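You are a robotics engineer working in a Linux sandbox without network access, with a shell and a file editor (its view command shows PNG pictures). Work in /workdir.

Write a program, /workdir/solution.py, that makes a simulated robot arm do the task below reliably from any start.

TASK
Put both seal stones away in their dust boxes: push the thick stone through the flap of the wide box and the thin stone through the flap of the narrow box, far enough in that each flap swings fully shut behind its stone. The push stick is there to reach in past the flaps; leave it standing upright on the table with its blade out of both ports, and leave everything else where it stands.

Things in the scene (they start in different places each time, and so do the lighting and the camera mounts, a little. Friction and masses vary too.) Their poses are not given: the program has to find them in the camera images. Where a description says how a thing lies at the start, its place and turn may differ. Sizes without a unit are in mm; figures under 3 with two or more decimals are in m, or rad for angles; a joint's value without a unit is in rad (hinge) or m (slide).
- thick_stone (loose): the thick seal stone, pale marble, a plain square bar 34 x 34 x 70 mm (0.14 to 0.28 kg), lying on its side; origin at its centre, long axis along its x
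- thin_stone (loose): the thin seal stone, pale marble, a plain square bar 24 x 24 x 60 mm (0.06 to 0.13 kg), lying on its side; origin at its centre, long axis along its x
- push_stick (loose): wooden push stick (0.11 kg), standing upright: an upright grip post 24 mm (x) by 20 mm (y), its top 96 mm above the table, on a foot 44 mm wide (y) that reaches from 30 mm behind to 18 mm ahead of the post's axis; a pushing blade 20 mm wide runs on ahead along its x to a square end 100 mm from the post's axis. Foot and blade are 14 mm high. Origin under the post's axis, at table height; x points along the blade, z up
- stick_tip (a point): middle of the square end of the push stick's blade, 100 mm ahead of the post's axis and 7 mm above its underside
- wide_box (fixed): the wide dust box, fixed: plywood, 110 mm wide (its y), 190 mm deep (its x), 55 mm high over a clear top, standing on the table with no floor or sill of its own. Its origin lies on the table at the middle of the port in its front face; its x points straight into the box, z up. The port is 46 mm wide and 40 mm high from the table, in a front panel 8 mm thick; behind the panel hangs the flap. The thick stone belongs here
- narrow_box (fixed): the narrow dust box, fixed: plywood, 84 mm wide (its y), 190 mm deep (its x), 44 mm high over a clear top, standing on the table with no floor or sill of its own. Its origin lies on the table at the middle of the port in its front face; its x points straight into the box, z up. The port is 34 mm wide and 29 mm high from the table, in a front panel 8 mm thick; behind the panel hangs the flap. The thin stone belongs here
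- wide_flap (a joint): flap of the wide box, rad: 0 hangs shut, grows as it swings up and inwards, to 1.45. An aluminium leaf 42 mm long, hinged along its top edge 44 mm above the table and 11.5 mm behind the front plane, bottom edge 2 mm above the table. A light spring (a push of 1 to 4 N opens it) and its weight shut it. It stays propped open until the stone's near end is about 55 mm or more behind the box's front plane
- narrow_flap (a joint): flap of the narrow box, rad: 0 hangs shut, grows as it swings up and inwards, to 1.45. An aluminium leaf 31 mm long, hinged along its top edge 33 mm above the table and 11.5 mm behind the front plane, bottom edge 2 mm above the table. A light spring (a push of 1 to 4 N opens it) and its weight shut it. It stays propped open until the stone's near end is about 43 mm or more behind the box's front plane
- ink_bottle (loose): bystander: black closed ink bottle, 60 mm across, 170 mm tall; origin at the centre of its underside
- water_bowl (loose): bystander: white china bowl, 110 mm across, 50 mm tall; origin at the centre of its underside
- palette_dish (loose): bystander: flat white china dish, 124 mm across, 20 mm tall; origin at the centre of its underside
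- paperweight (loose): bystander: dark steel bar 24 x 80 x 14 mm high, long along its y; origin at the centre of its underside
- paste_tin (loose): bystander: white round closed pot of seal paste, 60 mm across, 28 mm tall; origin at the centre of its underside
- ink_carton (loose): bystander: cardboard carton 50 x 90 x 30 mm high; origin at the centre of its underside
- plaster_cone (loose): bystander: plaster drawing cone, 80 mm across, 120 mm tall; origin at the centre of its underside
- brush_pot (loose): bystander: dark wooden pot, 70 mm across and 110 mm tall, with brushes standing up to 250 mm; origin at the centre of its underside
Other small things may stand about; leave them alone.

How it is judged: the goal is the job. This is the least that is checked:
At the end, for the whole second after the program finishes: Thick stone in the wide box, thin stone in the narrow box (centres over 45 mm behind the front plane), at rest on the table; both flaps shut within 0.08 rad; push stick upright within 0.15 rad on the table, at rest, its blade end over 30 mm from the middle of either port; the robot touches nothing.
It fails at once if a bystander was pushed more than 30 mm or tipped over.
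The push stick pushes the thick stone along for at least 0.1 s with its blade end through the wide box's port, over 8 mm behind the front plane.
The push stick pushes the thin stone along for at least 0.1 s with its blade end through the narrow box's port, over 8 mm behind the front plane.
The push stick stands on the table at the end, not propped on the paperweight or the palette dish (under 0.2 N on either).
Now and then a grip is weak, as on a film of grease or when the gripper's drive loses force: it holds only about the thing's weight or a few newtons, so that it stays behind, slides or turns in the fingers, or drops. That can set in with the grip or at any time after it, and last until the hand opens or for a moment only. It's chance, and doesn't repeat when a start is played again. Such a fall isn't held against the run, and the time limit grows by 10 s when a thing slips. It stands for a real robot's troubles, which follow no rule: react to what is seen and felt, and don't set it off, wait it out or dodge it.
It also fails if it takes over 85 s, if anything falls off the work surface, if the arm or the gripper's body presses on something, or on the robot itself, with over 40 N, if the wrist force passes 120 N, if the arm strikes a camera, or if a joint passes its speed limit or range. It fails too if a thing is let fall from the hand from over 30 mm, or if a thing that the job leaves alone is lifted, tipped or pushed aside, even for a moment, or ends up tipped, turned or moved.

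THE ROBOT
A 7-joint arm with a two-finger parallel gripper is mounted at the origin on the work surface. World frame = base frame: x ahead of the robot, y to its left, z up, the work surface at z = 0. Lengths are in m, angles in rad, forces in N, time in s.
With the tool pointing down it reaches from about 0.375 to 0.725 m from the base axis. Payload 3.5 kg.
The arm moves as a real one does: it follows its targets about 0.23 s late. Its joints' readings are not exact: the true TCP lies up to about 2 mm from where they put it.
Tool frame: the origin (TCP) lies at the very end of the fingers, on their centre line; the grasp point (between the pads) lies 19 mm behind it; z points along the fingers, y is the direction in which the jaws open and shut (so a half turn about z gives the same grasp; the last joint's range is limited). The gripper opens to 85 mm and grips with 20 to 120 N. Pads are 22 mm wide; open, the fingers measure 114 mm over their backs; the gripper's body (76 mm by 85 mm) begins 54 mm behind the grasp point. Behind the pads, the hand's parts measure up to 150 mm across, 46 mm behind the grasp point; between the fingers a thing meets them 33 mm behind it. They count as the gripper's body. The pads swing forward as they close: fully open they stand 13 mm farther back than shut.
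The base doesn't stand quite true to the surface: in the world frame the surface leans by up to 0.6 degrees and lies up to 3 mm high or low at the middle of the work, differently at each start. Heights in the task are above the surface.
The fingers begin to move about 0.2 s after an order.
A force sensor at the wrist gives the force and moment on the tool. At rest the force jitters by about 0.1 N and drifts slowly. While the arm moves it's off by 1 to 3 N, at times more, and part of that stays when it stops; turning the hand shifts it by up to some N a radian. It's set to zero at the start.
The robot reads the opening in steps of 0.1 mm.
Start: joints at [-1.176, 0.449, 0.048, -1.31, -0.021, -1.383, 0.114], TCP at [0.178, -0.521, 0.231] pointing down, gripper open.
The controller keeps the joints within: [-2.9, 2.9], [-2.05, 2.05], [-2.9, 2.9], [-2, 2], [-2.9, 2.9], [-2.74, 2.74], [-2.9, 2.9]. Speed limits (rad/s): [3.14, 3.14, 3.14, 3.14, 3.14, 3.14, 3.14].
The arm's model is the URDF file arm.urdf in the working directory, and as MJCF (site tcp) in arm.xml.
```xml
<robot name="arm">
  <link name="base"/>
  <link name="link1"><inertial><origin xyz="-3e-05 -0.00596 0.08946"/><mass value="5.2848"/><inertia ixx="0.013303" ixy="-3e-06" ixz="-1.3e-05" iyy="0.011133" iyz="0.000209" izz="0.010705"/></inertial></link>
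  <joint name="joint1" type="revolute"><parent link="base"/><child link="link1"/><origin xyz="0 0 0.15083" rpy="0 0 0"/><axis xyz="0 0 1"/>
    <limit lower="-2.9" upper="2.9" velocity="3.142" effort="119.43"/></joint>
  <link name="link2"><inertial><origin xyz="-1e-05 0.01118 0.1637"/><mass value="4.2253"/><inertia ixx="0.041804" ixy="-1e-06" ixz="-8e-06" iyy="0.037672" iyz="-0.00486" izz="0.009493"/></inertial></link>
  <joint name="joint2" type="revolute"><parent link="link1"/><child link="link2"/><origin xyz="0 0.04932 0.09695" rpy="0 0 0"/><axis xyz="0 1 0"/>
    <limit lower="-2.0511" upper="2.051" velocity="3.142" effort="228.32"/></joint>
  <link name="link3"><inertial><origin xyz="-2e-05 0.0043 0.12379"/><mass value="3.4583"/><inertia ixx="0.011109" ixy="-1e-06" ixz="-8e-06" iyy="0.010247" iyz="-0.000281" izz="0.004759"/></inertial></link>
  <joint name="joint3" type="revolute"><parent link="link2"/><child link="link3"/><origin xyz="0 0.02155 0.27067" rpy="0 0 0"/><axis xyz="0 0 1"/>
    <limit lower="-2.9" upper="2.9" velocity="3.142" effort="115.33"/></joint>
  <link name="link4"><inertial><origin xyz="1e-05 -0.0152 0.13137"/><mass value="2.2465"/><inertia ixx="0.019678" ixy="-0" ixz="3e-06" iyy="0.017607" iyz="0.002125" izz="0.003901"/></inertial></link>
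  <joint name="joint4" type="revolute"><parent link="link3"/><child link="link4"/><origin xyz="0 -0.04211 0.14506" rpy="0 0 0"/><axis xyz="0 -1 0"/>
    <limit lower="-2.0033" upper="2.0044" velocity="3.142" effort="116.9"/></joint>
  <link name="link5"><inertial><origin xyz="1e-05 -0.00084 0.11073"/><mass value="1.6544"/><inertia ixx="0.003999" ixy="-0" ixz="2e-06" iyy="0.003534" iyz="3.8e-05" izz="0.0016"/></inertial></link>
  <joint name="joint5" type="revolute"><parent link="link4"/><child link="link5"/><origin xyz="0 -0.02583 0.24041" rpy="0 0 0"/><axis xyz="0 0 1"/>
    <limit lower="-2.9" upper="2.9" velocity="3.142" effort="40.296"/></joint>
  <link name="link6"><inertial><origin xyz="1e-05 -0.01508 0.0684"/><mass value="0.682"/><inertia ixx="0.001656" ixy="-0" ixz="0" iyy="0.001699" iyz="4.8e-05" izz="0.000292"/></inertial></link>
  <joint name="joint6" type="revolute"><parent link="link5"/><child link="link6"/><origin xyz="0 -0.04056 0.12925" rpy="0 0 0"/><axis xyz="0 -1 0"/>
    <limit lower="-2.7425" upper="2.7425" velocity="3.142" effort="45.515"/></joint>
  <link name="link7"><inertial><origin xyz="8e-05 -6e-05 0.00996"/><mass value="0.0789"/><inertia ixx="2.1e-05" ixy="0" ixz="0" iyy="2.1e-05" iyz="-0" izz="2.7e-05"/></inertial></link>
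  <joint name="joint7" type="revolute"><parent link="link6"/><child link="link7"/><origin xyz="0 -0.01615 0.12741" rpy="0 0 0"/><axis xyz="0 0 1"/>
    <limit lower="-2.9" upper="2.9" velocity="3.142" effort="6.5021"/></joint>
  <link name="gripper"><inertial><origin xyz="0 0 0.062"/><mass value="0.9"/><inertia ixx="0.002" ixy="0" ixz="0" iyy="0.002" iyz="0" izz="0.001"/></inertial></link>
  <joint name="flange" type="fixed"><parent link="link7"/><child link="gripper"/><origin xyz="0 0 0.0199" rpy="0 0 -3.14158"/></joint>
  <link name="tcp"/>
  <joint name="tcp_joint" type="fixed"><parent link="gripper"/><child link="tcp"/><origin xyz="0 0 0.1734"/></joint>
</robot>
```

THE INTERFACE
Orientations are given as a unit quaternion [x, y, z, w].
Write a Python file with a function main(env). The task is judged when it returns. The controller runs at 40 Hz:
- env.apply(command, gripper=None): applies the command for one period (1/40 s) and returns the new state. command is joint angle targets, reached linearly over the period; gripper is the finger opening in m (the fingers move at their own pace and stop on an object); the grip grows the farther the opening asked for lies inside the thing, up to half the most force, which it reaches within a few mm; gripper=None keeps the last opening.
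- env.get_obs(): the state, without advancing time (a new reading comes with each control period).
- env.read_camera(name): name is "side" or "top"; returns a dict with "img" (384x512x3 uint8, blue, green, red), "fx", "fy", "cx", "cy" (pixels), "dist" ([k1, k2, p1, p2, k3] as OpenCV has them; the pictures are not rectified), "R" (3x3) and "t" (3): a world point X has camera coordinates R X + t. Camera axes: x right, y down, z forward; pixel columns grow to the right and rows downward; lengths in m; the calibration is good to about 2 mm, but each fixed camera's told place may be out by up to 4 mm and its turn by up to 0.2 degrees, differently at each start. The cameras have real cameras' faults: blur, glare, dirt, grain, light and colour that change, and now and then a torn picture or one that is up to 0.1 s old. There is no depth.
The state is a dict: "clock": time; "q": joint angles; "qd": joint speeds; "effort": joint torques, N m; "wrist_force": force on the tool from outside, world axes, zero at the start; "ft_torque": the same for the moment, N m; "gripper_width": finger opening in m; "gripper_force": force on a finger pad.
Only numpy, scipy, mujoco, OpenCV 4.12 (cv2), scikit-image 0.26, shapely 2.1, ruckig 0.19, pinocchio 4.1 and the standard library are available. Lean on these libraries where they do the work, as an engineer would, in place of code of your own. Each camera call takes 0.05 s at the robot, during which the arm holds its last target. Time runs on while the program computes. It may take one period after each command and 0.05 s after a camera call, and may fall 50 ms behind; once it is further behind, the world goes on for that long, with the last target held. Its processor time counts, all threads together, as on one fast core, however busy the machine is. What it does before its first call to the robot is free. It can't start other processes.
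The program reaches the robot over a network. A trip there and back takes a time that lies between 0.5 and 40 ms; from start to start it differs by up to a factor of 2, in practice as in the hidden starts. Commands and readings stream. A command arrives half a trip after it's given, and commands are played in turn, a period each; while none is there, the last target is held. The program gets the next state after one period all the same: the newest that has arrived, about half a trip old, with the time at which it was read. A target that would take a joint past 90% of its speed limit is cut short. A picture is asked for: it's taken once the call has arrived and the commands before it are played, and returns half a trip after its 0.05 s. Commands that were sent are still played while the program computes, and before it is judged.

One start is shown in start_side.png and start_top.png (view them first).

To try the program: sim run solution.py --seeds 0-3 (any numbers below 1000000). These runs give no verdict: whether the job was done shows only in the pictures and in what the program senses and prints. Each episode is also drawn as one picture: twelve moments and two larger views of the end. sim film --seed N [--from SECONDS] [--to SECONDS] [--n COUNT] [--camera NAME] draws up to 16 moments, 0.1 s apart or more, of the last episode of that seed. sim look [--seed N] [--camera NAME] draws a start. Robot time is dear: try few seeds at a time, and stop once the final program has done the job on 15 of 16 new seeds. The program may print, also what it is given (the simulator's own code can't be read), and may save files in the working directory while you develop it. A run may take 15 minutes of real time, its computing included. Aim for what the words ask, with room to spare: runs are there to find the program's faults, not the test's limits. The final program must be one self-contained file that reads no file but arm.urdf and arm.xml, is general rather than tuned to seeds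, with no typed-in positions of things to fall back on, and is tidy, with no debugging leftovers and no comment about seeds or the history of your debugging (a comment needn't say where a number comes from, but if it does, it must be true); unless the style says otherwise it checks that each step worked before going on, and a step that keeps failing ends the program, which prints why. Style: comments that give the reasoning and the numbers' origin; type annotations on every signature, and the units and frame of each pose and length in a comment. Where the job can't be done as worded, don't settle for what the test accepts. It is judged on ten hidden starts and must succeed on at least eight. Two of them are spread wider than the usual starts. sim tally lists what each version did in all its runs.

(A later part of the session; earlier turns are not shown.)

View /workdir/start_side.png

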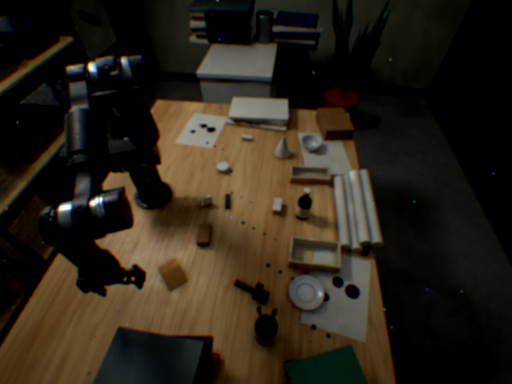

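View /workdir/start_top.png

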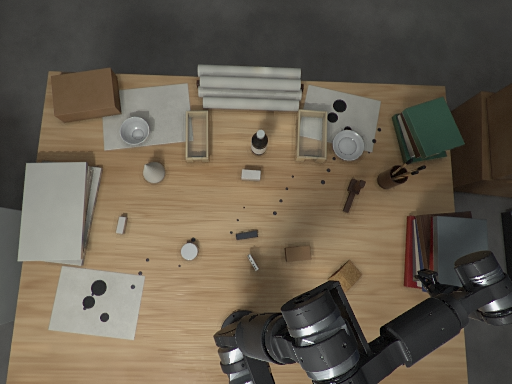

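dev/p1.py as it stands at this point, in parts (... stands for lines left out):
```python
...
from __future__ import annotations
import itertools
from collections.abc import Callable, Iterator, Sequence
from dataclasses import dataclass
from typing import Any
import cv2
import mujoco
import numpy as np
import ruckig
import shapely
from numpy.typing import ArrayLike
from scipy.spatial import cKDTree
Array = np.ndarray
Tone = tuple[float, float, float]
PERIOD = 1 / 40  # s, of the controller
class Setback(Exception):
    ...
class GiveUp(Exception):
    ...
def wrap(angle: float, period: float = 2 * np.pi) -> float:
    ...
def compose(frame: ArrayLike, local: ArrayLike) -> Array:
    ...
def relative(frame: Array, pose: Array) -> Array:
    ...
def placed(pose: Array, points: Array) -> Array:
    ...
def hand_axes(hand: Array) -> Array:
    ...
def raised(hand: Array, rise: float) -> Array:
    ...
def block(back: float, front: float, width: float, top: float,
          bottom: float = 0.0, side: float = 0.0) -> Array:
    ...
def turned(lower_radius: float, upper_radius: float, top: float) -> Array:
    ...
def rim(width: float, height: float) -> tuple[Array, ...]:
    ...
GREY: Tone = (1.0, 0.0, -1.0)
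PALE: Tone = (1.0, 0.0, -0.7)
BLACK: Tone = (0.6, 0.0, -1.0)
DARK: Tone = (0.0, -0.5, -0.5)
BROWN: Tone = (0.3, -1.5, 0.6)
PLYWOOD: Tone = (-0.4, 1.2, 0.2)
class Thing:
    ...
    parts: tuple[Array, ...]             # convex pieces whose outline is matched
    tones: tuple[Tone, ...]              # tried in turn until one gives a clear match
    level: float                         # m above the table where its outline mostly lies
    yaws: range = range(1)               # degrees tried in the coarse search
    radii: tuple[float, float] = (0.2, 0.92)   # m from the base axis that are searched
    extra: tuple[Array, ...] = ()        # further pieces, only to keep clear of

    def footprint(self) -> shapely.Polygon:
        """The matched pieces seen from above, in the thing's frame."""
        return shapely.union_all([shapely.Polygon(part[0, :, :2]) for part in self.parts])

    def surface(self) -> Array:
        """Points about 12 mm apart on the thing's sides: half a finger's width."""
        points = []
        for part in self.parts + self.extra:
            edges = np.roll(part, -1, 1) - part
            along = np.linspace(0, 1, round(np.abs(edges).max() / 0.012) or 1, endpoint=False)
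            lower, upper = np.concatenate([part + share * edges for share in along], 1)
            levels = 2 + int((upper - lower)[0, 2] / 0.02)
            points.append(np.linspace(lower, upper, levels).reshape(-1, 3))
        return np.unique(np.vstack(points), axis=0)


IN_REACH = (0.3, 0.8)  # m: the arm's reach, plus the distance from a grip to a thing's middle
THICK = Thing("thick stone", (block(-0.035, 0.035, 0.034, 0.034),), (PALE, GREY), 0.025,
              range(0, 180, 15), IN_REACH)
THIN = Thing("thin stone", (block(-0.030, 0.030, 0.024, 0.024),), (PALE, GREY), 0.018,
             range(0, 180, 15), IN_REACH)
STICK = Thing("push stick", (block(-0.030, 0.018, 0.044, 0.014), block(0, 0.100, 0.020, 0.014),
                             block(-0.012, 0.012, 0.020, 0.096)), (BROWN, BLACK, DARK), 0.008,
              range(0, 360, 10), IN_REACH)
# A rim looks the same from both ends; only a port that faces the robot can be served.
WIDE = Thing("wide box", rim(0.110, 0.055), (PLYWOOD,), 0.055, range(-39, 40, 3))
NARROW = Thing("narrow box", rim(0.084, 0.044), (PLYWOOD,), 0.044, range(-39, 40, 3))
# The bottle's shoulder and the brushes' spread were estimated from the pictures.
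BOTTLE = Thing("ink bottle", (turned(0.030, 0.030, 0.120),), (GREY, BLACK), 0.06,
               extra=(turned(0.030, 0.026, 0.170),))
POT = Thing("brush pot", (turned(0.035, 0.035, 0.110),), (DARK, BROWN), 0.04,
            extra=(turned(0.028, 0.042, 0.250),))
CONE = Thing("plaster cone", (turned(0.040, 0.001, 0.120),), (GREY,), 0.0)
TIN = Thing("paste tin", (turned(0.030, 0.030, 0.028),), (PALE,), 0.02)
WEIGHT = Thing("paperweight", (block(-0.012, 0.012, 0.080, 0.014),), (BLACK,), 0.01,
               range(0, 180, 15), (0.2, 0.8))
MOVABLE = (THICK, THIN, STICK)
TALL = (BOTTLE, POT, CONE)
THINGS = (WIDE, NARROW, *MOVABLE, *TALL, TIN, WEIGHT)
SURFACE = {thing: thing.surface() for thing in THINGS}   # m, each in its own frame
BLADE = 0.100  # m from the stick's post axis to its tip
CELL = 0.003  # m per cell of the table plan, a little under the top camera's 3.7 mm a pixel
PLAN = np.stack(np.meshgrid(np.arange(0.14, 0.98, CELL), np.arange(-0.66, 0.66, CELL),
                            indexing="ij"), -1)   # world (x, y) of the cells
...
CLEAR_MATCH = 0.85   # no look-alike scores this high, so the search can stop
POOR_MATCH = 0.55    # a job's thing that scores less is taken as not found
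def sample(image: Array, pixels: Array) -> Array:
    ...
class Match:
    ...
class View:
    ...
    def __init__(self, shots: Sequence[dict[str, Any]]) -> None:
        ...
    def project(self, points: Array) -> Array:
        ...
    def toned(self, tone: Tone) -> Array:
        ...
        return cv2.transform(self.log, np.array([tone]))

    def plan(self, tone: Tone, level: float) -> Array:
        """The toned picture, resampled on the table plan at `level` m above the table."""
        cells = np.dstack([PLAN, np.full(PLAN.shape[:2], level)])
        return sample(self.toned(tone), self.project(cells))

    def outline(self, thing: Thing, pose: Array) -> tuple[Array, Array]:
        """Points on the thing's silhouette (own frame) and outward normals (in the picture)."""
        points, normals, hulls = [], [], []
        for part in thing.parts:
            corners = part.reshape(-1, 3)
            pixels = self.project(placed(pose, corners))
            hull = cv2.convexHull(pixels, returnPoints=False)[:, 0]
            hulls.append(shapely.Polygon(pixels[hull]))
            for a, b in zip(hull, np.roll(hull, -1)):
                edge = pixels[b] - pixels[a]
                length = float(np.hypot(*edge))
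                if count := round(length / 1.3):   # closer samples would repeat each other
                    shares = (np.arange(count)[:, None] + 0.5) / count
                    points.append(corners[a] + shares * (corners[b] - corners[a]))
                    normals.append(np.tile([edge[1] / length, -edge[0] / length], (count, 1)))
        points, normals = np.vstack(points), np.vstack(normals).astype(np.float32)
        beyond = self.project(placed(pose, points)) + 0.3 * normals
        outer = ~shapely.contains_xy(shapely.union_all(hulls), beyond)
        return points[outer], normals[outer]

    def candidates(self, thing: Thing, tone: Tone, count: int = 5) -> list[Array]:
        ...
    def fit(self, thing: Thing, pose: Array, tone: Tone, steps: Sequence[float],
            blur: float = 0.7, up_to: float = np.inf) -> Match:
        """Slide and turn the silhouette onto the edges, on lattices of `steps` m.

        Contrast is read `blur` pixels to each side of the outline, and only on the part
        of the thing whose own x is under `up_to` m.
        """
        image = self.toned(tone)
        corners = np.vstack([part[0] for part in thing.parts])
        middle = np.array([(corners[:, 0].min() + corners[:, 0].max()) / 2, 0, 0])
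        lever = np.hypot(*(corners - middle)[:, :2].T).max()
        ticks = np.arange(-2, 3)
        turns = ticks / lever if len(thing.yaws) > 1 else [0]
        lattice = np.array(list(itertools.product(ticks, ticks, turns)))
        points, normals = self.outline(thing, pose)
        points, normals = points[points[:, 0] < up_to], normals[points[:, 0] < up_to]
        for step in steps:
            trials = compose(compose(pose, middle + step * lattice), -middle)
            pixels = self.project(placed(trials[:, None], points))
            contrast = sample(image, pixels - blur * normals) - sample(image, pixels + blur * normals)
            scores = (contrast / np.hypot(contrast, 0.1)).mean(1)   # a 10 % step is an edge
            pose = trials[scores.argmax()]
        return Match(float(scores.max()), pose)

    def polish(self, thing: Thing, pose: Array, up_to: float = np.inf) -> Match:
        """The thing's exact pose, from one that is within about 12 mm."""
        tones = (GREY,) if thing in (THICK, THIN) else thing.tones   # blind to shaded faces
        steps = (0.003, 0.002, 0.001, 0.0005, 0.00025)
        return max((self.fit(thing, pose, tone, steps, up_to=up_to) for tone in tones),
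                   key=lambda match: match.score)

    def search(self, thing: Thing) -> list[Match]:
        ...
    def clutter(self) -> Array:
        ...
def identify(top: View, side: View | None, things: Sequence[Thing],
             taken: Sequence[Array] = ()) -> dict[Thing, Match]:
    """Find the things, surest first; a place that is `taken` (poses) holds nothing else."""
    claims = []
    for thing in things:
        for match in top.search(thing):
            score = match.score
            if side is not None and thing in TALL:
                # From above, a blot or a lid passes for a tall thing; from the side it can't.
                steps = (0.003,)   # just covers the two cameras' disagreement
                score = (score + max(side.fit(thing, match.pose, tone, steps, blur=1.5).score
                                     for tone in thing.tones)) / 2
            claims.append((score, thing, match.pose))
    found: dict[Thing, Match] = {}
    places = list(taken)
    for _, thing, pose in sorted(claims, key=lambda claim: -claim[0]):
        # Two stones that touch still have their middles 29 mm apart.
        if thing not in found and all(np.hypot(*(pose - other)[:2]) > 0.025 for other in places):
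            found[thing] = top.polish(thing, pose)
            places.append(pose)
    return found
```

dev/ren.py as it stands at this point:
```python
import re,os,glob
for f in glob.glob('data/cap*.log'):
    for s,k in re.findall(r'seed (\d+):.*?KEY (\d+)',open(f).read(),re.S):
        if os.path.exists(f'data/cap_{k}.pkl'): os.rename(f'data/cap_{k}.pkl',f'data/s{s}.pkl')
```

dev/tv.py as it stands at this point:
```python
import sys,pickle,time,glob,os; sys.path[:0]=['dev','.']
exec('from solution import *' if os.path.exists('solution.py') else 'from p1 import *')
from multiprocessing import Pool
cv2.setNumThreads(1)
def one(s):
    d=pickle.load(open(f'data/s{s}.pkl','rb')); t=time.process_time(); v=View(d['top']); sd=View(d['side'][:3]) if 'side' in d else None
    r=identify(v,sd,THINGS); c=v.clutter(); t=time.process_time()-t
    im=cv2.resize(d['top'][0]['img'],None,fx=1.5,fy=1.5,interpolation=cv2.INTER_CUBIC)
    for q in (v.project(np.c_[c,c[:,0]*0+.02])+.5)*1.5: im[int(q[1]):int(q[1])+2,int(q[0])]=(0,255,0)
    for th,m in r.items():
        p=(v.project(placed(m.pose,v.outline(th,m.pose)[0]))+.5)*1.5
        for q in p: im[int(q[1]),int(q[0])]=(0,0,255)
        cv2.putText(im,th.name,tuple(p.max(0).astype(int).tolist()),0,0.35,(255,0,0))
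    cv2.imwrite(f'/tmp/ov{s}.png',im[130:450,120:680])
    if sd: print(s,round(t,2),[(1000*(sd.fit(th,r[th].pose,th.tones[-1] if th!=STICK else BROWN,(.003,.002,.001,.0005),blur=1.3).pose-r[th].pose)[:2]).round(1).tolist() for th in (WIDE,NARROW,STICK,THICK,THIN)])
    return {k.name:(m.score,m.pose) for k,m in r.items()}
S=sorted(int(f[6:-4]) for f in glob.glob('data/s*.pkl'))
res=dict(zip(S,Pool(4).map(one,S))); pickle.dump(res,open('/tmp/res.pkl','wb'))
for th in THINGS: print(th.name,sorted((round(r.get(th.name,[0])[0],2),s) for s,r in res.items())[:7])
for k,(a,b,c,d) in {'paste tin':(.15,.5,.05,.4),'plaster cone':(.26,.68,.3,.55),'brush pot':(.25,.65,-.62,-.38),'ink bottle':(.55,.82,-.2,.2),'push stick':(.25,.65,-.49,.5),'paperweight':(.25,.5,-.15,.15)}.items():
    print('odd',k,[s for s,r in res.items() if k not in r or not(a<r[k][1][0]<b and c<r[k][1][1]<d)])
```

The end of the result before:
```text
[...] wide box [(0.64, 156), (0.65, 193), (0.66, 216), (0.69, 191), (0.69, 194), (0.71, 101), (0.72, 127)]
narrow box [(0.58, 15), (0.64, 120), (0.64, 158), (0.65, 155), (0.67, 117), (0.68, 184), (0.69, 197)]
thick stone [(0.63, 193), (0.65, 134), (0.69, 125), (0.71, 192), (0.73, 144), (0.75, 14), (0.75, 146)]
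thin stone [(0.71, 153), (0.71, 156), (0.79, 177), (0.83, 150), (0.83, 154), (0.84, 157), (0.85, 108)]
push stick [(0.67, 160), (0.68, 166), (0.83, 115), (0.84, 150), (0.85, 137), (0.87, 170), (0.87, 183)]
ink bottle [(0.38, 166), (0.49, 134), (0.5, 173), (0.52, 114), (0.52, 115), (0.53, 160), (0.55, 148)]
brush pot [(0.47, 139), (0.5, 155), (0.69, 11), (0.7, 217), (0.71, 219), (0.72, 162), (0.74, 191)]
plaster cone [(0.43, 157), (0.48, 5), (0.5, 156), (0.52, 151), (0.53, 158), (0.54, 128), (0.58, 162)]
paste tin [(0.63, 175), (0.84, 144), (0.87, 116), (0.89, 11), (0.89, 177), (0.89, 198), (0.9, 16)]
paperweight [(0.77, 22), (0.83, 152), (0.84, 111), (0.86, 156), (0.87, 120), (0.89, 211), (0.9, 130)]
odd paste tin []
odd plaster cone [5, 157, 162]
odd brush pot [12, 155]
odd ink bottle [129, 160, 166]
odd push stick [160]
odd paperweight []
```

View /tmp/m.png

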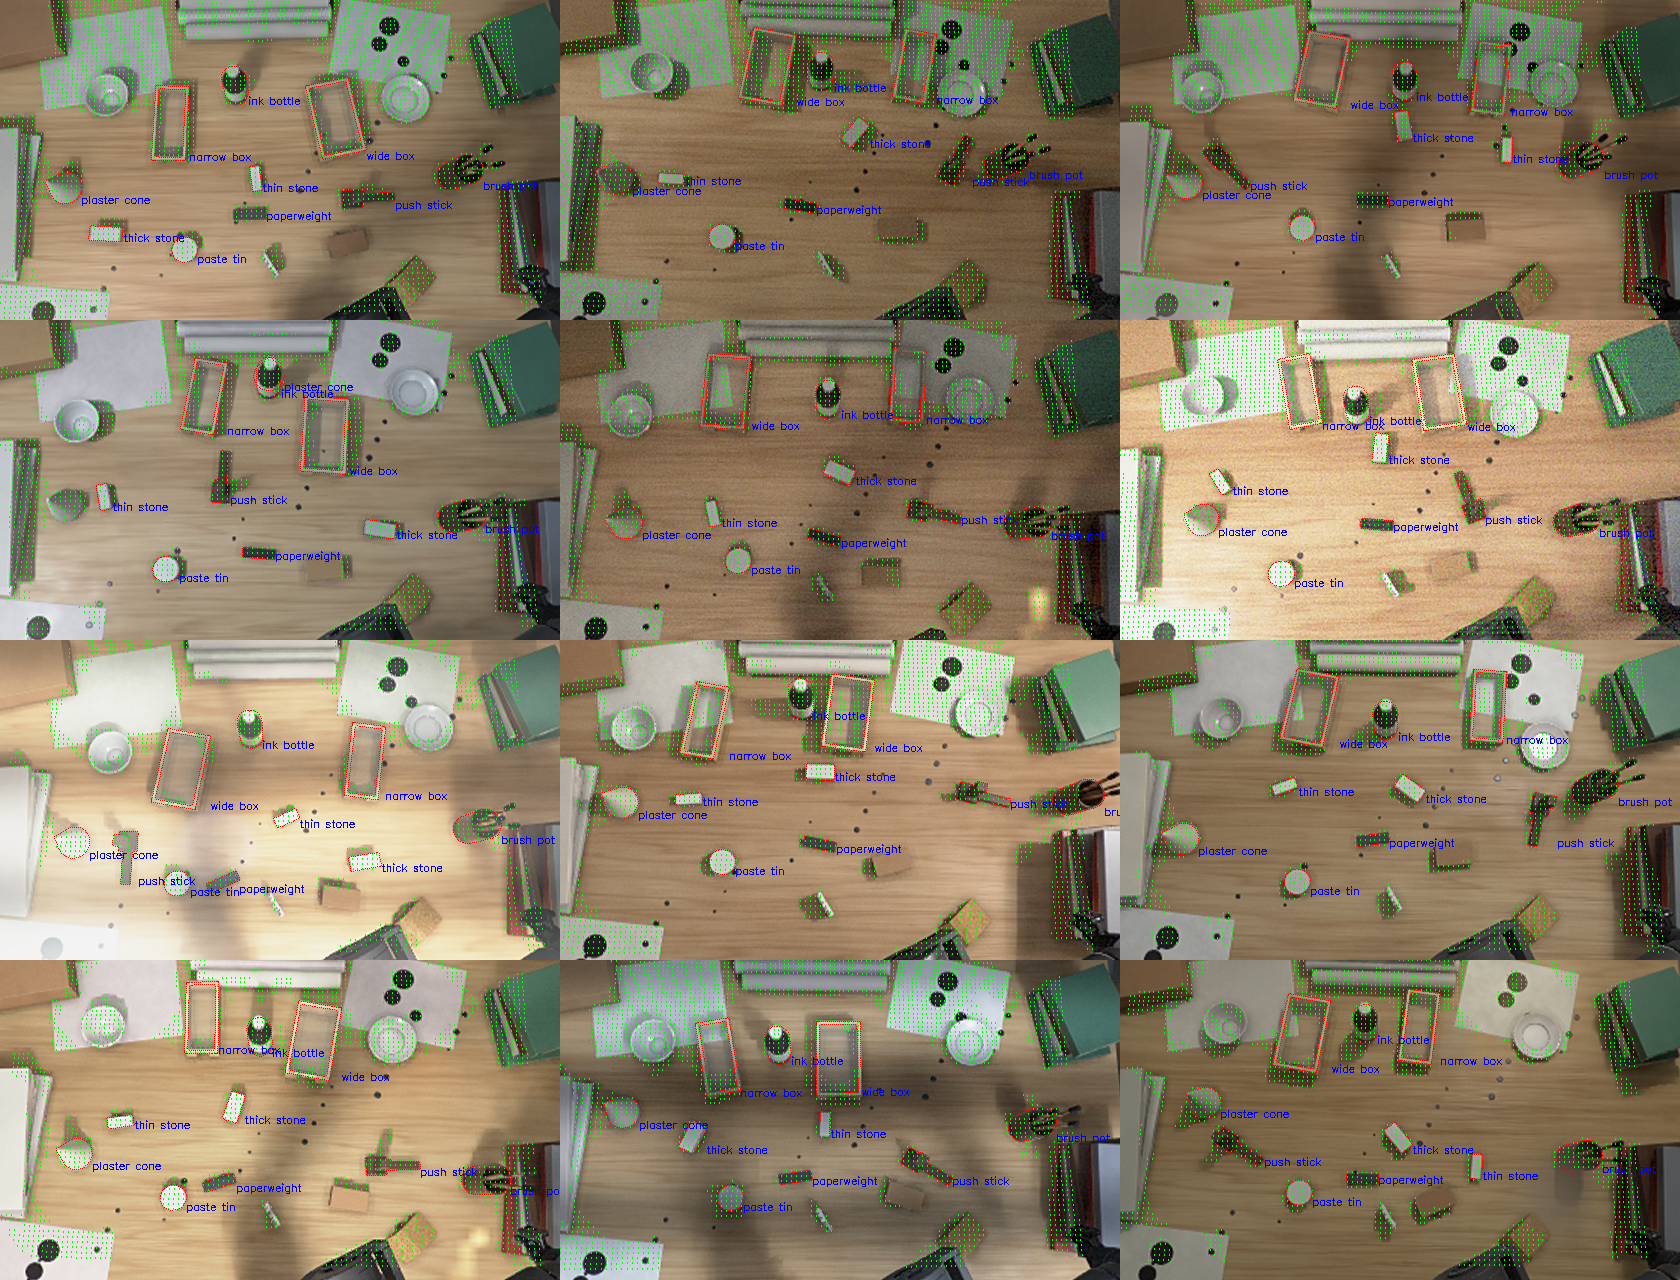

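```bash
cd /workdir; python - <<'E'
s=open('dev/p1.py').read()
def rep(a,b):
    global s
    assert a in s,a
    s=s.replace(a,b)
rep('''def outline(self, thing: Thing, pose: Array) -> tuple[Array, Array]:
        """Points on the thing's silhouette (own frame) and outward normals (in the picture)."""
        points, normals, hulls = [], [], []
        for part in thing.parts:''','''def outline(self, parts: Sequence[Array], pose: Array) -> tuple[Array, Array]:
        """Points on the parts' silhouette (thing's frame) and outward normals (picture)."""
        points, normals, hulls = [], [], []
        for part in parts:''')
rep('''        points, normals = self.outline(thing, pose)
''','''        outlines = [self.outline(thing.parts, pose)]
        if thing in (THICK, THIN):   # a side may mirror the table's colour, so add the top face
            outlines.append(self.outline([thing.parts[0][1]], pose))
        points, normals = map(np.vstack, zip(*outlines))
''')
rep('''        tones = (GREY,) if thing in (THICK, THIN) else thing.tones   # blind to shaded faces
''','')
rep("up_to=up_to) for tone in tones)","up_to=up_to) for tone in thing.tones)")
rep("(PALE, GREY)","(PALE,)")
rep("0.120),), (GREY,), 0.0)","0.120),), (GREY, BLACK), 0.0)")
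rep("(GREY, BLACK), 0.06","(GREY, BLACK, DARK), 0.06")
rep('''taken: Sequence[Array] = ()) -> dict[Thing, Match]:
    """Find the things, surest first; a place that is `taken` (poses) holds nothing else."""''','''known: dict[Thing, Array]) -> dict[Thing, Match]:
    """Find the things, surest first, in places that no other thing (`known` poses) fills."""''')
a=s.index("    places = list(taken)")
s=s[:a]+'''    filled = shapely.union_all([thing.footprint(pose) for thing, pose in known.items()])
    for _, thing, pose in sorted(claims, key=lambda claim: -claim[0]):
        # Things may touch, so 5 mm of overlap is put down to the fit.
        if thing not in found and not thing.footprint(pose).buffer(-0.005).intersects(filled):
            found[thing] = top.polish(thing, pose)
            filled = filled.union(thing.footprint(pose))
    return found
'''
rep('''def footprint(self) -> shapely.Polygon:
        """The matched pieces seen from above, in the thing's frame."""
        return shapely.union_all([shapely.Polygon(part[0, :, :2]) for part in self.parts])''','''def footprint(self, pose: ArrayLike = (0, 0, 0)) -> shapely.Polygon:
        """The matched pieces seen from above, in the world, with the thing at `pose`."""
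        return shapely.union_all([shapely.Polygon(compose(pose, part[0])[:, :2])
                                  for part in self.parts])''')
open('dev/p1.py','w').write(s)
E
sed -i 's/identify(v,sd,THINGS)/identify(v,sd,THINGS,{})/; s/v.outline(th,/v.outline(th.parts,/; /if sd: print/d' dev/tv.py
cat > dev/p2.py <<'E'


# ---------------------------------------------------------------- grips and clearance

@dataclass(frozen=True)
class Grip:
    """A way of holding a thing."""
    thing: Thing
    width: float   # m of thing between the pads
    along: float   # m from the thing's origin to the grasp point, along its x
    turn: float    # rad from the thing's x to the hand's heading
    tilt: float    # rad of lean, as in a hand

    @property
    def opening(self) -> float:
        """Jaw gap in m for taking and leaving: 11 mm a side covers the camera's error."""
        return min(self.width + 0.022, 0.085)

    @property
    def height(self) -> float:
        """TCP above the thing's underside, m.

        On a stone, 9 mm clears a table that may lie 6 mm high. On the post, 60 mm puts
        the whole pad on wood and the fingertips above both boxes. A lean dips a pad's corner.
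        """
        return (0.060 if self.thing is STICK else 0.009) + 0.011 * abs(np.sin(self.tilt))

    def hand(self, pose: ArrayLike) -> Array:
        """The hand that holds the thing at `pose`; the grasp point is 19 mm behind the TCP."""
        grasp = compose(pose, [self.along, 0, self.turn])
        x, y, yaw = compose(grasp, [-0.019 * np.sin(self.tilt), 0, 0])
        return np.array([x, y, self.height, yaw, self.tilt, 0.0])


def grips(thing: Thing, working: bool) -> Iterator[Grip]:
    """The ways to hold a thing, best first.

    A working grip has the jaws across the thing, so that they centre it and square it
    to the direction of the push. To merely move a thing, end to end will do as well.
    """
    length, width = np.ptp(thing.parts[-1][0], axis=0)[:2]
    turns = (0, np.pi) if working else (0, np.pi, np.pi / 2, -np.pi / 2)
    for tilt, turn in itertools.product((0, -0.3, 0.3), turns):
        along = -STONE_GRIP_BACK if working and thing is not STICK else 0.0
        yield Grip(thing, width if turn in (0, np.pi) else length, along, turn, tilt)


def box_distance(points: Array, low: Array, high: Array) -> float:
    """Least distance (m, negative inside) from points to axis-aligned boxes in one frame."""
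    beyond = np.maximum(low - points[:, None], points[:, None] - high)
    distance = np.linalg.norm(np.maximum(beyond, 0), axis=2) + np.minimum(beyond.max(2), 0)
    return float(distance.min(initial=1.0))


class Obstacles:
    """World points that the hand and its load must keep away from."""

    def __init__(self, points: Array) -> None:
        self.points = points
        self.tree = cKDTree(points[:, :2])

    def clearance(self, hand: Array, opening: float, held: Grip | None = None) -> float:
        """Least distance in m from the points to the hand (`opening` m) and what it holds."""
        near = self.points[self.tree.query_ball_point(hand[:2], 0.14 + 0.3 * abs(hand[4]))]
        near = near - hand[:3]
        # Half sizes in x and y, and the span in z, in the hand frame. The gripper's come
        # from the task's description, the wrist's from the pictures and the arm's model.
        jaw = opening / 2
        half_x, half_y, bottom, top = np.array([
            (0.012, jaw + 0.0145, 0.0, 0.045),    # fingertips
            (0.020, jaw + 0.0325, 0.050, 0.080),  # their linkages
            (0.020, 0.072, 0.080, 0.130),         # knuckles
            (0.038, 0.043, 0.073, 0.175),         # body
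            (0.052, 0.052, 0.175, 0.270),         # last wrist joint
            (0.100, 0.100, 0.270, 0.400)]).T      # the offset joint above it
        gap = box_distance(near[near[:, 2] > -0.03] @ hand_axes(hand),
                           np.c_[-half_x, -half_y, bottom], np.c_[half_x, half_y, top])
        if held is not None:
            x, y, z, yaw = held.hand((0, 0, 0))[:4]
            local = placed(np.array([x, y, yaw - hand[3]]), near) + [0, 0, z]
            parts = np.array(held.thing.parts)
            gap = min(gap, box_distance(local, parts.min((1, 2)), parts.max((1, 2))))
        return gap


# -------------------------------------------------------------------------- the arm

JOINT_RANGE = np.array([2.9, 2.05, 2.9, 2.0, 2.9, 2.74, 2.9]) - 0.02   # rad, just inside the stops


class Kinematics:
    """Forward and inverse kinematics of the TCP, from the arm's model."""

    def __init__(self) -> None:
        self.model = mujoco.MjModel.from_xml_path("arm.xml")
        self.data = mujoco.MjData(self.model)
        self.site = self.model.site("tcp").id

    def forward(self, joints: Array) -> tuple[Array, Array]:
        """The TCP's position and the hand frame's axes, in the world."""
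        self.data.qpos[:] = joints
        mujoco.mj_kinematics(self.model, self.data)
        axes = self.data.site_xmat[self.site].reshape(3, 3) * [1, -1, -1]
        return self.data.site_xpos[self.site].copy(), axes

    def inverse(self, hand: Array, guess: Array | None = None) -> Array | None:
        """Joint angles that give the hand, whatever their range; None if out of reach."""
        if guess is None:   # the elbow-up posture at mid reach, linearised from the model
            swing, elbow = np.arctan2(hand[1], hand[0]) + 0.1, hand[5]
            guess = np.array([swing - 0.7 * elbow, 0.6, elbow, -1.5, -0.6 * elbow, -1.0,
                              swing + 0.45 * elbow - hand[3]])
        joints, goal, jacobian = guess.copy(), hand_axes(hand), np.zeros((6, 7))
        joints[2] = hand[5]
        free = [0, 1, 3, 4, 5, 6]
        for _ in range(15):
            position, axes = self.forward(joints)
            turn = goal @ axes.T
            error = np.concatenate([hand[:3] - position, (turn - turn.T)[[2, 0, 1], [1, 2, 0]] / 2])
            if np.abs(error).max() < 1e-5:
                return joints
            mujoco.mj_comPos(self.model, self.data)
            mujoco.mj_jacSite(self.model, self.data, jacobian[:3], jacobian[3:], self.site)
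            joints[free] += np.clip(np.linalg.solve(jacobian[:, free], error), -0.5, 0.5)
        return None

    def reaches(self, hand: Array, spare: float = 0.0) -> bool:
        """Whether the hand leaves each joint `spare` rad of range and the elbow bent."""
        joints = self.inverse(hand)
        return (joints is not None and joints[3] < -0.3
                and bool(np.all(np.abs(joints) < JOINT_RANGE - spare)))

    def posture(self, hands: Sequence[Array]) -> list[Array] | None:
        """The hands with one winding of the wrist and one elbow angle that suit them all.

        Swinging the elbow buys up to 0.4 rad of wrist turn, or 40 mm of near reach.
        """
        swing = np.arctan2(hands[0][1], hands[0][0]) + 0.1
        twist = wrap(hands[0][3] - swing)
        twists = [t for t in (twist, twist - np.copysign(2 * np.pi, twist)) if abs(t) < 3.6]
        for elbow, twist in itertools.product((0, -0.3, 0.3, -0.6, 0.6, -0.9, 0.9), twists):
            posed = [np.array([*hand[:3], swing + twist + wrap(hand[3] - hands[0][3]),
                               hand[4], elbow]) for hand in hands]
            if all(self.reaches(hand, 0.03) for hand in posed):   # room for felt corrections
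                return posed
        return None


def progress(length: float, speed: float, turn: float = 0.0) -> Array:
    """Share of a smooth move done after each period: `length` m at `speed` m/s, `turn` rad."""
    length, turn = max(length, 1e-4), max(turn, 1e-4)
    move = ruckig.InputParameter(1)
    move.target_position = [1.0]
    # 2 rad/s is two thirds of the joints' limit; 1.8 m/s^2 adds little to a load's weight.
    move.max_velocity = [min(speed / length, 2.0 / turn)]
    move.max_acceleration = [min(1.8 / length, 7.0 / turn)]
    move.max_jerk = [min(12.0 / length, 40.0 / turn)]
    trajectory = ruckig.Trajectory(1)
    ruckig.Ruckig(1).calculate(move, trajectory)
    times = np.linspace(0, trajectory.duration, int(trajectory.duration / PERIOD) + 2)[1:]
    return np.array([trajectory.at_time(time)[0][0] for time in times])


def hop(start: Array, goal: Array, height: float, bulge: float, speed: float) -> Array:
    """Hands, one a period: up to TCP `height` m, round the base, and down on the goal.

    The arc bows outwards by `bulge` m. The three legs overlap by 0.15 s, which saves the
    stops and moves the hand sideways by only about 7 mm before it is up.
    """
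    def polar(hand: Array) -> Array:
        return np.array([np.hypot(hand[0], hand[1]), np.arctan2(hand[1], hand[0]), *hand[2:]])

    change = polar(goal) - polar(start)
    radius = polar(start)[0] + change[0] / 2
    turn = max(abs(change[3] - change[1]) + 0.5 * abs(change[5]),
               abs(change[1]) + abs(change[5]) + 2 * abs(change[4]))
    up = progress(height - start[2], 0.4)
    across = progress(np.hypot(abs(change[0]) + 2.5 * abs(bulge), radius * change[1]), speed, turn)
    down = progress(height - goal[2], 0.25)
    leave = max(len(up) - 6, 0)
    sink = max(leave + len(across) - min(6, len(down)), len(up))
    ticks = np.arange(sink + len(down))
    up, across, down = (np.interp(ticks, first + np.arange(len(leg)), leg, left=0)
                        for first, leg in ((0, up), (leave, across), (sink, down)))
    path = polar(start) + across[:, None] * change
    radius, azimuth = path[:, 0] + bulge * np.sin(np.pi * across), path[:, 1].copy()
    path[:, 0], path[:, 1] = radius * np.cos(azimuth), radius * np.sin(azimuth)
    path[:, 2] = start[2] + up * (height - start[2]) - down * (height - goal[2])
    return path


class Arm:
    """Moves the hand and watches the wrist force and the grip meanwhile."""

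    def __init__(self, env: Any, kinematics: Kinematics) -> None:
        self.env, self.kinematics = env, kinematics
        self.state = env.get_obs()
        self.joints = np.array(self.state["q"], float)   # rad, last commanded
        position, axes = kinematics.forward(self.joints)
        self.hand = np.array([*position, np.arctan2(axes[1, 0], axes[0, 0]), 0, self.joints[2]])
        self.opening = 0.085   # m, last commanded
        self.held: Grip | None = None

    @property
    def force(self) -> Array:
        """Force on the tool, N, world axes."""
        return np.array(self.state["wrist_force"])

    @property
    def actual(self) -> Array:
        """The commanded hand, moved to where the joints' readings put the TCP."""
        return np.concatenate([self.kinematics.forward(self.state["q"])[0], self.hand[3:]])

    def has_load(self) -> bool:
        """Whether the jaws still stand at the held thing's width, within 4 mm."""
        return self.held is not None and abs(self.state["gripper_width"] - self.held.width) < 0.004

    def command(self, hand: Array) -> None:
        """Aim at the hand for one period."""
        joints = self.kinematics.inverse(hand, self.joints)
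        if joints is None or np.any(np.abs(joints) > JOINT_RANGE + 0.01):
            raise Setback("the hand is at the end of its reach")
        self.hand, self.joints = hand, joints
        self.state = self.env.apply(joints, self.opening)

    def wait(self, seconds: float) -> None:
        """Hold still."""
        for _ in range(round(seconds / PERIOD)):
            self.command(self.hand)

    def follow(self, path: Array, stop: Callable[[Array], bool], settle: bool) -> Array | None:
        """Play the hands until `stop` holds for the change in force; return the hand then."""
        before = self.force
        # The arm runs 0.23 s late, so the end of its move is watched for 0.3 s more.
        for hand in itertools.chain(path, [path[-1]] * (12 if settle else 0)):
            self.command(hand)
            if self.held is not None and not self.has_load():
                raise Setback(f"the {self.held.thing.name} slipped")
            if stop(self.force - before):
                return self.actual
        return None

    def travel(self, path: Array, settle: bool = True) -> None:
        """Play a path through free space; 20 N is far above the moving sensor's error."""
        if (stopped := self.follow(path, lambda f: np.linalg.norm(f) > 20, settle)) is not None:
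            for hand in np.linspace(self.hand, stopped, 5)[1:]:
                self.command(hand)
            raise Setback("the hand met something on its way")

    def line(self, goal: Array, speed: float) -> Array:
        """Hands, one a period, straight to the goal at up to `speed` m/s."""
        change = goal - self.hand
        shares = progress(float(np.linalg.norm(change[:3])), speed, np.abs(change[3:]).max())
        return self.hand + shares[:, None] * change

    def shift(self, goal: Array, speed: float = 0.15, settle: bool = False) -> None:
        """Move straight to the goal through free space."""
        self.travel(self.line(goal, speed), settle)

    def feel(self, goal: Array, speed: float, limit: float) -> Array | None:
        """Move straight until `limit` N resist, and stay there. Returns that hand, if any."""
        way = (goal - self.hand)[:3] / np.linalg.norm((goal - self.hand)[:3])
        touch = self.follow(self.line(goal, speed), lambda f: -f @ way > limit, True)
        if touch is not None:   # the target has run on ahead: take it back, and 0.5 mm more
            self.command(touch - np.pad(0.0005 * way, (0, 3)))
            self.wait(0.2)
        return touch

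    def take(self, grip: Grip) -> None:
        """Close on the thing. Asking for 10 mm less gives full force and shows a loss."""
        self.opening = grip.width - 0.010
        widths = []
        while len(widths) < 60:
            self.command(self.hand)
            widths.append(self.state["gripper_width"])
            if len(widths) > 14 and np.ptp(widths[-5:]) < 0.00025:   # past the 0.2 s dead time
                break
        self.held = grip
        if not self.has_load():
            raise Setback(f"the jaws shut to {widths[-1] * 1000:.0f} mm on the {grip.thing.name}")

    def release(self) -> None:
        """Open just enough to leave the thing."""
        self.opening, self.held = self.held.opening, None
        for _ in range(60):
            self.command(self.hand)
            if self.state["gripper_width"] > self.opening - 0.005:
                return
        raise GiveUp("the jaws do not open")


# -------------------------------------------------------------------------- the job

STONE_GRIP_BACK = 0.008
ROOM = 0.008
HOVER = 0.010


@dataclass(eq=False)
class Delivery:
    """One stone and its box."""
    stone: Thing
    box: Thing
    length: float        # m, of the stone
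    depth: float         # m behind the front plane that its near end is pushed to
    port: Array          # pose of the box in the world as the arm has it, refined by touch
    stage: str = "loose"   # then "fed" into the port, seen to be "seated", and pushed "home"
    tail: float = -0.045   # m, x of the seated stone's near end in the box's frame

    def at(self, x: float, y: float = 0.0) -> Array:
        """The world pose of a place given in m in the box's frame."""
        return compose(self.port, [x, y, 0])

    def stone_run(self) -> list[Array]:
        """The stone's poses with its nose 14 mm before the port, and 8 mm inside it."""
        return [self.at(nose - self.length / 2) for nose in (-0.014, 0.008)]

    def stick_run(self) -> list[Array]:
        """The stick's poses with its tip 9 mm behind the stone, and at full depth."""
        return [self.at(tip - BLADE) for tip in (self.tail - 0.009, self.depth)]


class Job:
    """What is known of the table, and the steps that change it."""

    def __init__(self, env: Any) -> None:
        self.env = env
        self.kinematics = Kinematics()
        self.arm = Arm(env, self.kinematics)
        self.first_views = top, side = self.view("top", 5), self.view("side", 3)
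        found = identify(top, side, THINGS, {})
        for thing in (WIDE, NARROW, *MOVABLE):
            if thing not in found or found[thing].score < POOR_MATCH:
                raise GiveUp(f"the {thing.name} is not to be seen")
        self.poses = {thing: match.pose for thing, match in found.items()}   # camera's world
        self.deliveries = [Delivery(THICK, WIDE, 0.070, 0.072, self.poses[WIDE]),
                           Delivery(THIN, NARROW, 0.060, 0.066, self.poses[NARROW])]
        unknown = self.unexplained(top)
        self.clutter = Obstacles(np.c_[unknown, np.full(len(unknown), 0.06)])
        self.offset = np.zeros(3)
        self.doing = "start"

    # ---- seeing

    def view(self, camera: str, shots: int) -> View:
        return View([self.env.read_camera(camera) for _ in range(shots)])

    def unexplained(self, view: View) -> Array:
        points = view.clutter()
        known = shapely.union_all([
            shapely.MultiPoint(view.project(placed(pose, part.reshape(-1, 3)))).convex_hull
            for thing, pose in self.poses.items() for part in thing.parts + thing.extra]).buffer(7)
        pixels = view.project(np.c_[points, np.full(len(points), 0.02)])
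        return points[~shapely.contains_xy(known, pixels)]

    def obstacles(self, *without: Thing) -> Obstacles:
        return Obstacles(np.vstack([placed(pose, SURFACE[thing])
                                    for thing, pose in self.poses.items() if thing not in without]))

    def look_at(self, places: Sequence[Array], then: Array) -> View:
        bearings = [np.arctan2(place[1], place[0]) for place in places]
        now, later = (np.arctan2(p[1], p[0]) for p in (self.arm.hand, then))
        azimuth = min((max(min(bearings) - 0.6, -1.3), min(max(bearings) + 0.6, 1.3)),
                      key=lambda a: abs(a - now) + abs(a - later))
        twist = np.clip(self.arm.hand[3] - now, -2, 2)
        self.go(np.array([0.42 * np.cos(azimuth), 0.42 * np.sin(azimuth), 0.16, azimuth + twist, 0, 0]))
        return self.view("top", 5)

    # ---- planning

    def plan(self, grip: Grip, poses: Sequence[Array], obstacles: Obstacles,
             room: float, loaded: bool = False) -> list[Array] | None:
        hands = [grip.hand(pose) for pose in poses]
        if any(obstacles.clearance(hand, grip.opening, grip if loaded else None) < room for hand in hands):
            return None
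        return self.kinematics.posture(hands)

    def go(self, goal: Array, settle: bool = True) -> None:
        arm, held = self.arm, self.arm.held
        start = arm.hand
        solids = self.obstacles(*([held.thing] if held else []))
        opening = held.width if held else arm.opening
        gaps = [solids.clearance(hand, opening, held) for hand in (start, goal)]
        lowest = max(start[2], goal[2], held.height + 0.042 if held else 0.075)

        def passes(hand: Array) -> bool:
            away = [np.hypot(*(hand - end)[:2]) + 0.05 * abs(hand[3] - end[3]) for end in (start, goal)]
            need = min(0.02, *(gap - 0.004 + 0.15 * far for gap, far in zip(gaps, away)))
            return (solids.clearance(hand, opening, held) >= need
                    and (min(away) < 0.03 or self.clutter.clearance(hand, opening, held) > 0.012))

        for rise, bulge in sorted(itertools.product((0, 0.015, 0.035, 0.055, 0.08, 0.11, 0.16, 0.2, 0.24), (0, -0.06, 0.06, -0.12, -0.18)),
                                  key=lambda route: route[0] + 0.3 * abs(route[1])):
            path = hop(start, goal, lowest + rise, bulge, 0.45 if held else 0.7)
            if (all(map(passes, path[::8])) and all(map(self.kinematics.reaches, path[::4]))
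                    and all(map(passes, path[1::2]))):
                arm.travel(path, settle)
                return
        raise Setback("there is no clear way for the hand")

    # ---- handling

    def pick(self, grip: Grip, hand: Array) -> None:
        self.arm.opening = grip.opening
        self.go(hand + np.pad(self.offset[:2], (0, 4)), settle=False)
        self.arm.wait(0.1)
        self.arm.take(grip)

    def touch_down(self) -> Array:
        arm = self.arm
        touch = arm.feel(raised(arm.hand, arm.held.height - 0.012 - arm.hand[2]), 0.012, 3.0)
        if touch is None:
            raise Setback(f"the {arm.held.thing.name} did not meet the table")
        return touch

    def seat(self, delivery: Delivery, grip: Grip, pick: Array, entry: Array) -> None:
        arm = self.arm
        self.pick(grip, pick)
        ahead, left = (np.pad((delivery.at(*step) - delivery.port)[:2], (0, 4)) for step in ((1, 0), (0, 1)))
        self.go(raised(entry, HOVER))
        entry = raised(entry, self.touch_down()[2] + 0.0025 - entry[2])
        full = 0.014 + delivery.length / 2 + STONE_GRIP_BACK - 0.011
        for side in (0, 0.005, -0.005, 0.01, -0.01):
            arm.shift(entry + side * left, settle=True)
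            touch = arm.feel(arm.hand + (full + 0.012) * ahead, 0.02, 9.0)
            if touch is None:
                raise Setback("the fingers did not meet the box")
            gone = (touch - entry) @ ahead
            print(self.arm.state["clock"], "fed", side, gone, full, entry[2])
            if gone > full - 0.014:
                break
            entry = entry + (gone - 0.004) * ahead
            full -= gone - 0.004
            arm.shift(entry + side * left)
        else:
            raise Setback(f"the {grip.thing.name} does not enter its port")
        arm.shift(raised(entry + side * left + (gone - 0.002) * ahead, -0.0015))
        arm.release()
        delivery.port = delivery.at(gone - full, side)
        delivery.stage = "fed"
        self.poses[grip.thing] = compose(self.poses[delivery.box], [STONE_GRIP_BACK - 0.013, 0, 0])
        arm.shift(raised(arm.hand - 0.015 * ahead, 0.01))

    def check_seats(self) -> None:
        fed = [d for d in self.deliveries if d.stage == "fed"]
        top = self.look_at([d.port for d in fed], self.poses[STICK])
        for d in fed:
            match = top.polish(d.stone, self.poses[d.stone], up_to=0.0)
            x, y, yaw = relative(self.poses[d.box], match.pose)
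            print(self.arm.state["clock"], "seen", d.stone.name, match.score, x, y, yaw)
            d.tail = x - d.length / 2
            d.port = d.at(0, y)
            d.stage = "seated"
            self.poses[d.stone] = match.pose
            print(" offset", d.port - self.poses[d.box])
        self.offset = np.mean([d.port - self.poses[d.box] for d in self.deliveries], 0)

    def push(self, delivery: Delivery, grip: Grip, last: bool) -> None:
        arm = self.arm
        start, end = self.kinematics.posture([grip.hand(pose) for pose in delivery.stick_run()])
        self.go(raised(start, HOVER))
        lift = self.touch_down()[2] + 0.006 - start[2]
        arm.shift(raised(start, lift), settle=True)
        touch = arm.feel(raised(end, lift), 0.04, 14.0)
        print(self.arm.state["clock"], "pushed", touch, lift)
        arm.shift(raised(start, lift), 0.12)
        delivery.stage = "home"
        del self.poses[delivery.stone]
        if last:
            arm.wait(0.3)
            self.touch_down()
            arm.release()
            self.poses[STICK] = delivery.stick_run()[0] - self.offset

    def run(self) -> None:
        for d in sorted(self.deliveries, key=lambda d: self.poses[d.stone][1]):
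            for grip, flip in itertools.product(grips(d.stone, True), (0, np.pi)):
                pick = self.plan(grip, [self.poses[d.stone] + [0, 0, flip]], self.obstacles(d.stone), ROOM)
                run = pick and self.plan(grip, d.stone_run(), self.obstacles(d.stone, d.box), ROOM, True)
                if run and abs(run[0][3] - pick[0][3]) < 2:
                    self.seat(d, grip, pick[0], run[0])
                    break
        self.check_seats()
        grip = next(grips(STICK, True))
        self.pick(grip, self.plan(grip, [self.poses[STICK]], self.obstacles(STICK), ROOM)[0])
        for d in self.deliveries:
            self.push(d, grip, d is self.deliveries[-1])
        self.look_at([d.port for d in self.deliveries], self.arm.hand)


def main(env: Any) -> None:
    cv2.setNumThreads(1)
    try:
        Job(env).run()
    except GiveUp as reason:
        print(f"Stopped: {reason}.")
E
cat dev/p1.py dev/p2.py > solution.py
cat > dev/logtail.py <<'E'


import pickle as _pk
class _Env:
    def __init__(s, e): s.e=e; s.log=[]; s.pics=[]
    def get_obs(s): return s.e.get_obs()
    def apply(s, q, g=None):
        o=s.e.apply(q,g); s.log.append((np.array(q),g,o)); return o
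    def read_camera(s,n):
        c=s.e.read_camera(n); s.pics.append((n,len(s.log),c)); return c
_main=main
_print=print
def main(env):
    global print
    e=_Env(env)
    print=lambda *a:_print('[%.1f]'%(e.log[-1][2]['clock'] if e.log else 0),*a)
    np.set_printoptions(precision=4,suppress=True)
    try: _main(e)
    finally:
        k='%08d'%(abs(e.pics[0][2]['t'][0])*1e8); print('KEY',k)
        _pk.dump((e.log,e.pics),open(f'/workdir/data/run_{k}.pkl','wb'))
E
cat > dev/go.sh <<'E'
cd /workdir; cat solution.py dev/logtail.py > dev/logged.py; sim run dev/logged.py --seeds $1 > data/last.log 2>&1; cat data/last.log >> data/all.log; grep -v KEY data/last.log | sed 's/(forces smoothed.*limit)//'
python - <<'P'
import re,os
for s,k in re.findall(r'seed (\d+):.*?KEY (\d+)',open('data/last.log').read(),re.S):
    if os.path.exists(f'data/run_{k}.pkl'): os.rename(f'data/run_{k}.pkl',f'data/r{s}.pkl')
P
E
OMP_NUM_THREADS=1 python -u dev/tv.py; bash dev/go.sh 1
```

```text
wide box [(0.64, 156), (0.65, 193), (0.66, 216), (0.69, 191), (0.69, 194), (0.71, 101), (0.72, 127)]
narrow box [(0.64, 158), (0.65, 155), (0.67, 117), (0.68, 184), (0.69, 197), (0.7, 107), (0.7, 108)]
thick stone [(0.75, 134), (0.77, 144), (0.8, 122), (0.8, 125), (0.8, 146), (0.8, 192), (0.8, 193)]
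thin stone [(0.8, 153), (0.82, 156), (0.85, 108), (0.86, 103), (0.87, 177), (0.88, 150), (0.88, 155)]
push stick [(0.67, 160), (0.68, 166), (0.83, 115), (0.84, 150), (0.85, 137), (0.87, 170), (0.87, 183)]
ink bottle [(0.49, 134), (0.5, 173), (0.55, 115), (0.55, 151), (0.56, 114), (0.56, 192), (0.57, 104)]
brush pot [(0.39, 215), (0.41, 113), (0.47, 139), (0.47, 155), (0.69, 11), (0.7, 217), (0.71, 219)]
plaster cone [(0.46, 157), (0.5, 156), (0.54, 128), (0.59, 122), (0.59, 205), (0.64, 158), (0.67, 194)]
paste tin [(0.63, 175), (0.84, 144), (0.87, 116), (0.89, 11), (0.89, 177), (0.89, 198), (0.9, 16)]
paperweight [(0.77, 22), (0.83, 152), (0.84, 111), (0.86, 156), (0.87, 120), (0.89, 211), (0.9, 130)]
odd paste tin []
odd plaster cone [157]
odd brush pot [12, 113, 215]
odd ink bottle [113, 114, 160, 173, 215]
odd push stick [160]
odd paperweight []
seed 1: stopped at 31.17 s: the program stopped with an error, or used up its computing time (31.17 s, 0.8 s of it while the program computed)
  peaks : {'wrist_N': 33.4, 'joint_speed': 0.63}
  printed:
    Traceback (most recent call last):
      File "/workdir/dev/logged.py", line 875, in main
        try: _main(e)
             ~~~~~^^^
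      File "/workdir/dev/logged.py", line 855, in main
        Job(env).run()
        ~~~~~~~~~~~~^^
      File "/workdir/dev/logged.py", line 848, in run
        self.push(d, grip, d is self.deliveries[-1])
        ~~~~~~~~~^^^^^^^^^^^^^^^^^^^^^^^^^^^^^^^^^^^
      File "/workdir/dev/logged.py", line 827, in push
        arm.shift(raised(start, lift), 0.12)
        ~~~~~~~~~^^^^^^^^^^^^^^^^^^^^^^^^^^^
      File "/workdir/dev/logged.py", line 619, in shift
        self.travel(self.line(goal, speed), settle)
        ~~~~~~~~~~~^^^^^^^^^^^^^^^^^^^^^^^^^^^^^^^^
      File "/workdir/dev/logged.py", line 609, in travel
        raise Setback("the hand met something on its way")
    program.Setback: the hand met something on its way
    [11.2] 11.25 fed 0 0.048392611422821356 0.040999999999999995 0.012630376484454307
    [14.1] 14.1 seen thin stone 0.9642370939254761 0.0014194703245328072 0.0042259208844659365 -0.05416114030164012
    [14.1]  offset [0.0076 0.0039 0.    ]
    [24.0] 23.975 pushed None 0.00718828265061916
    [30.8] 30.8 pushed [ 0.3946  0.2337  0.0686 -0.0423  0.      0.    ] 0.009205027063670823
seed 1 drawn, picture: /workdir/pics/film_28_1.png
1 run
```

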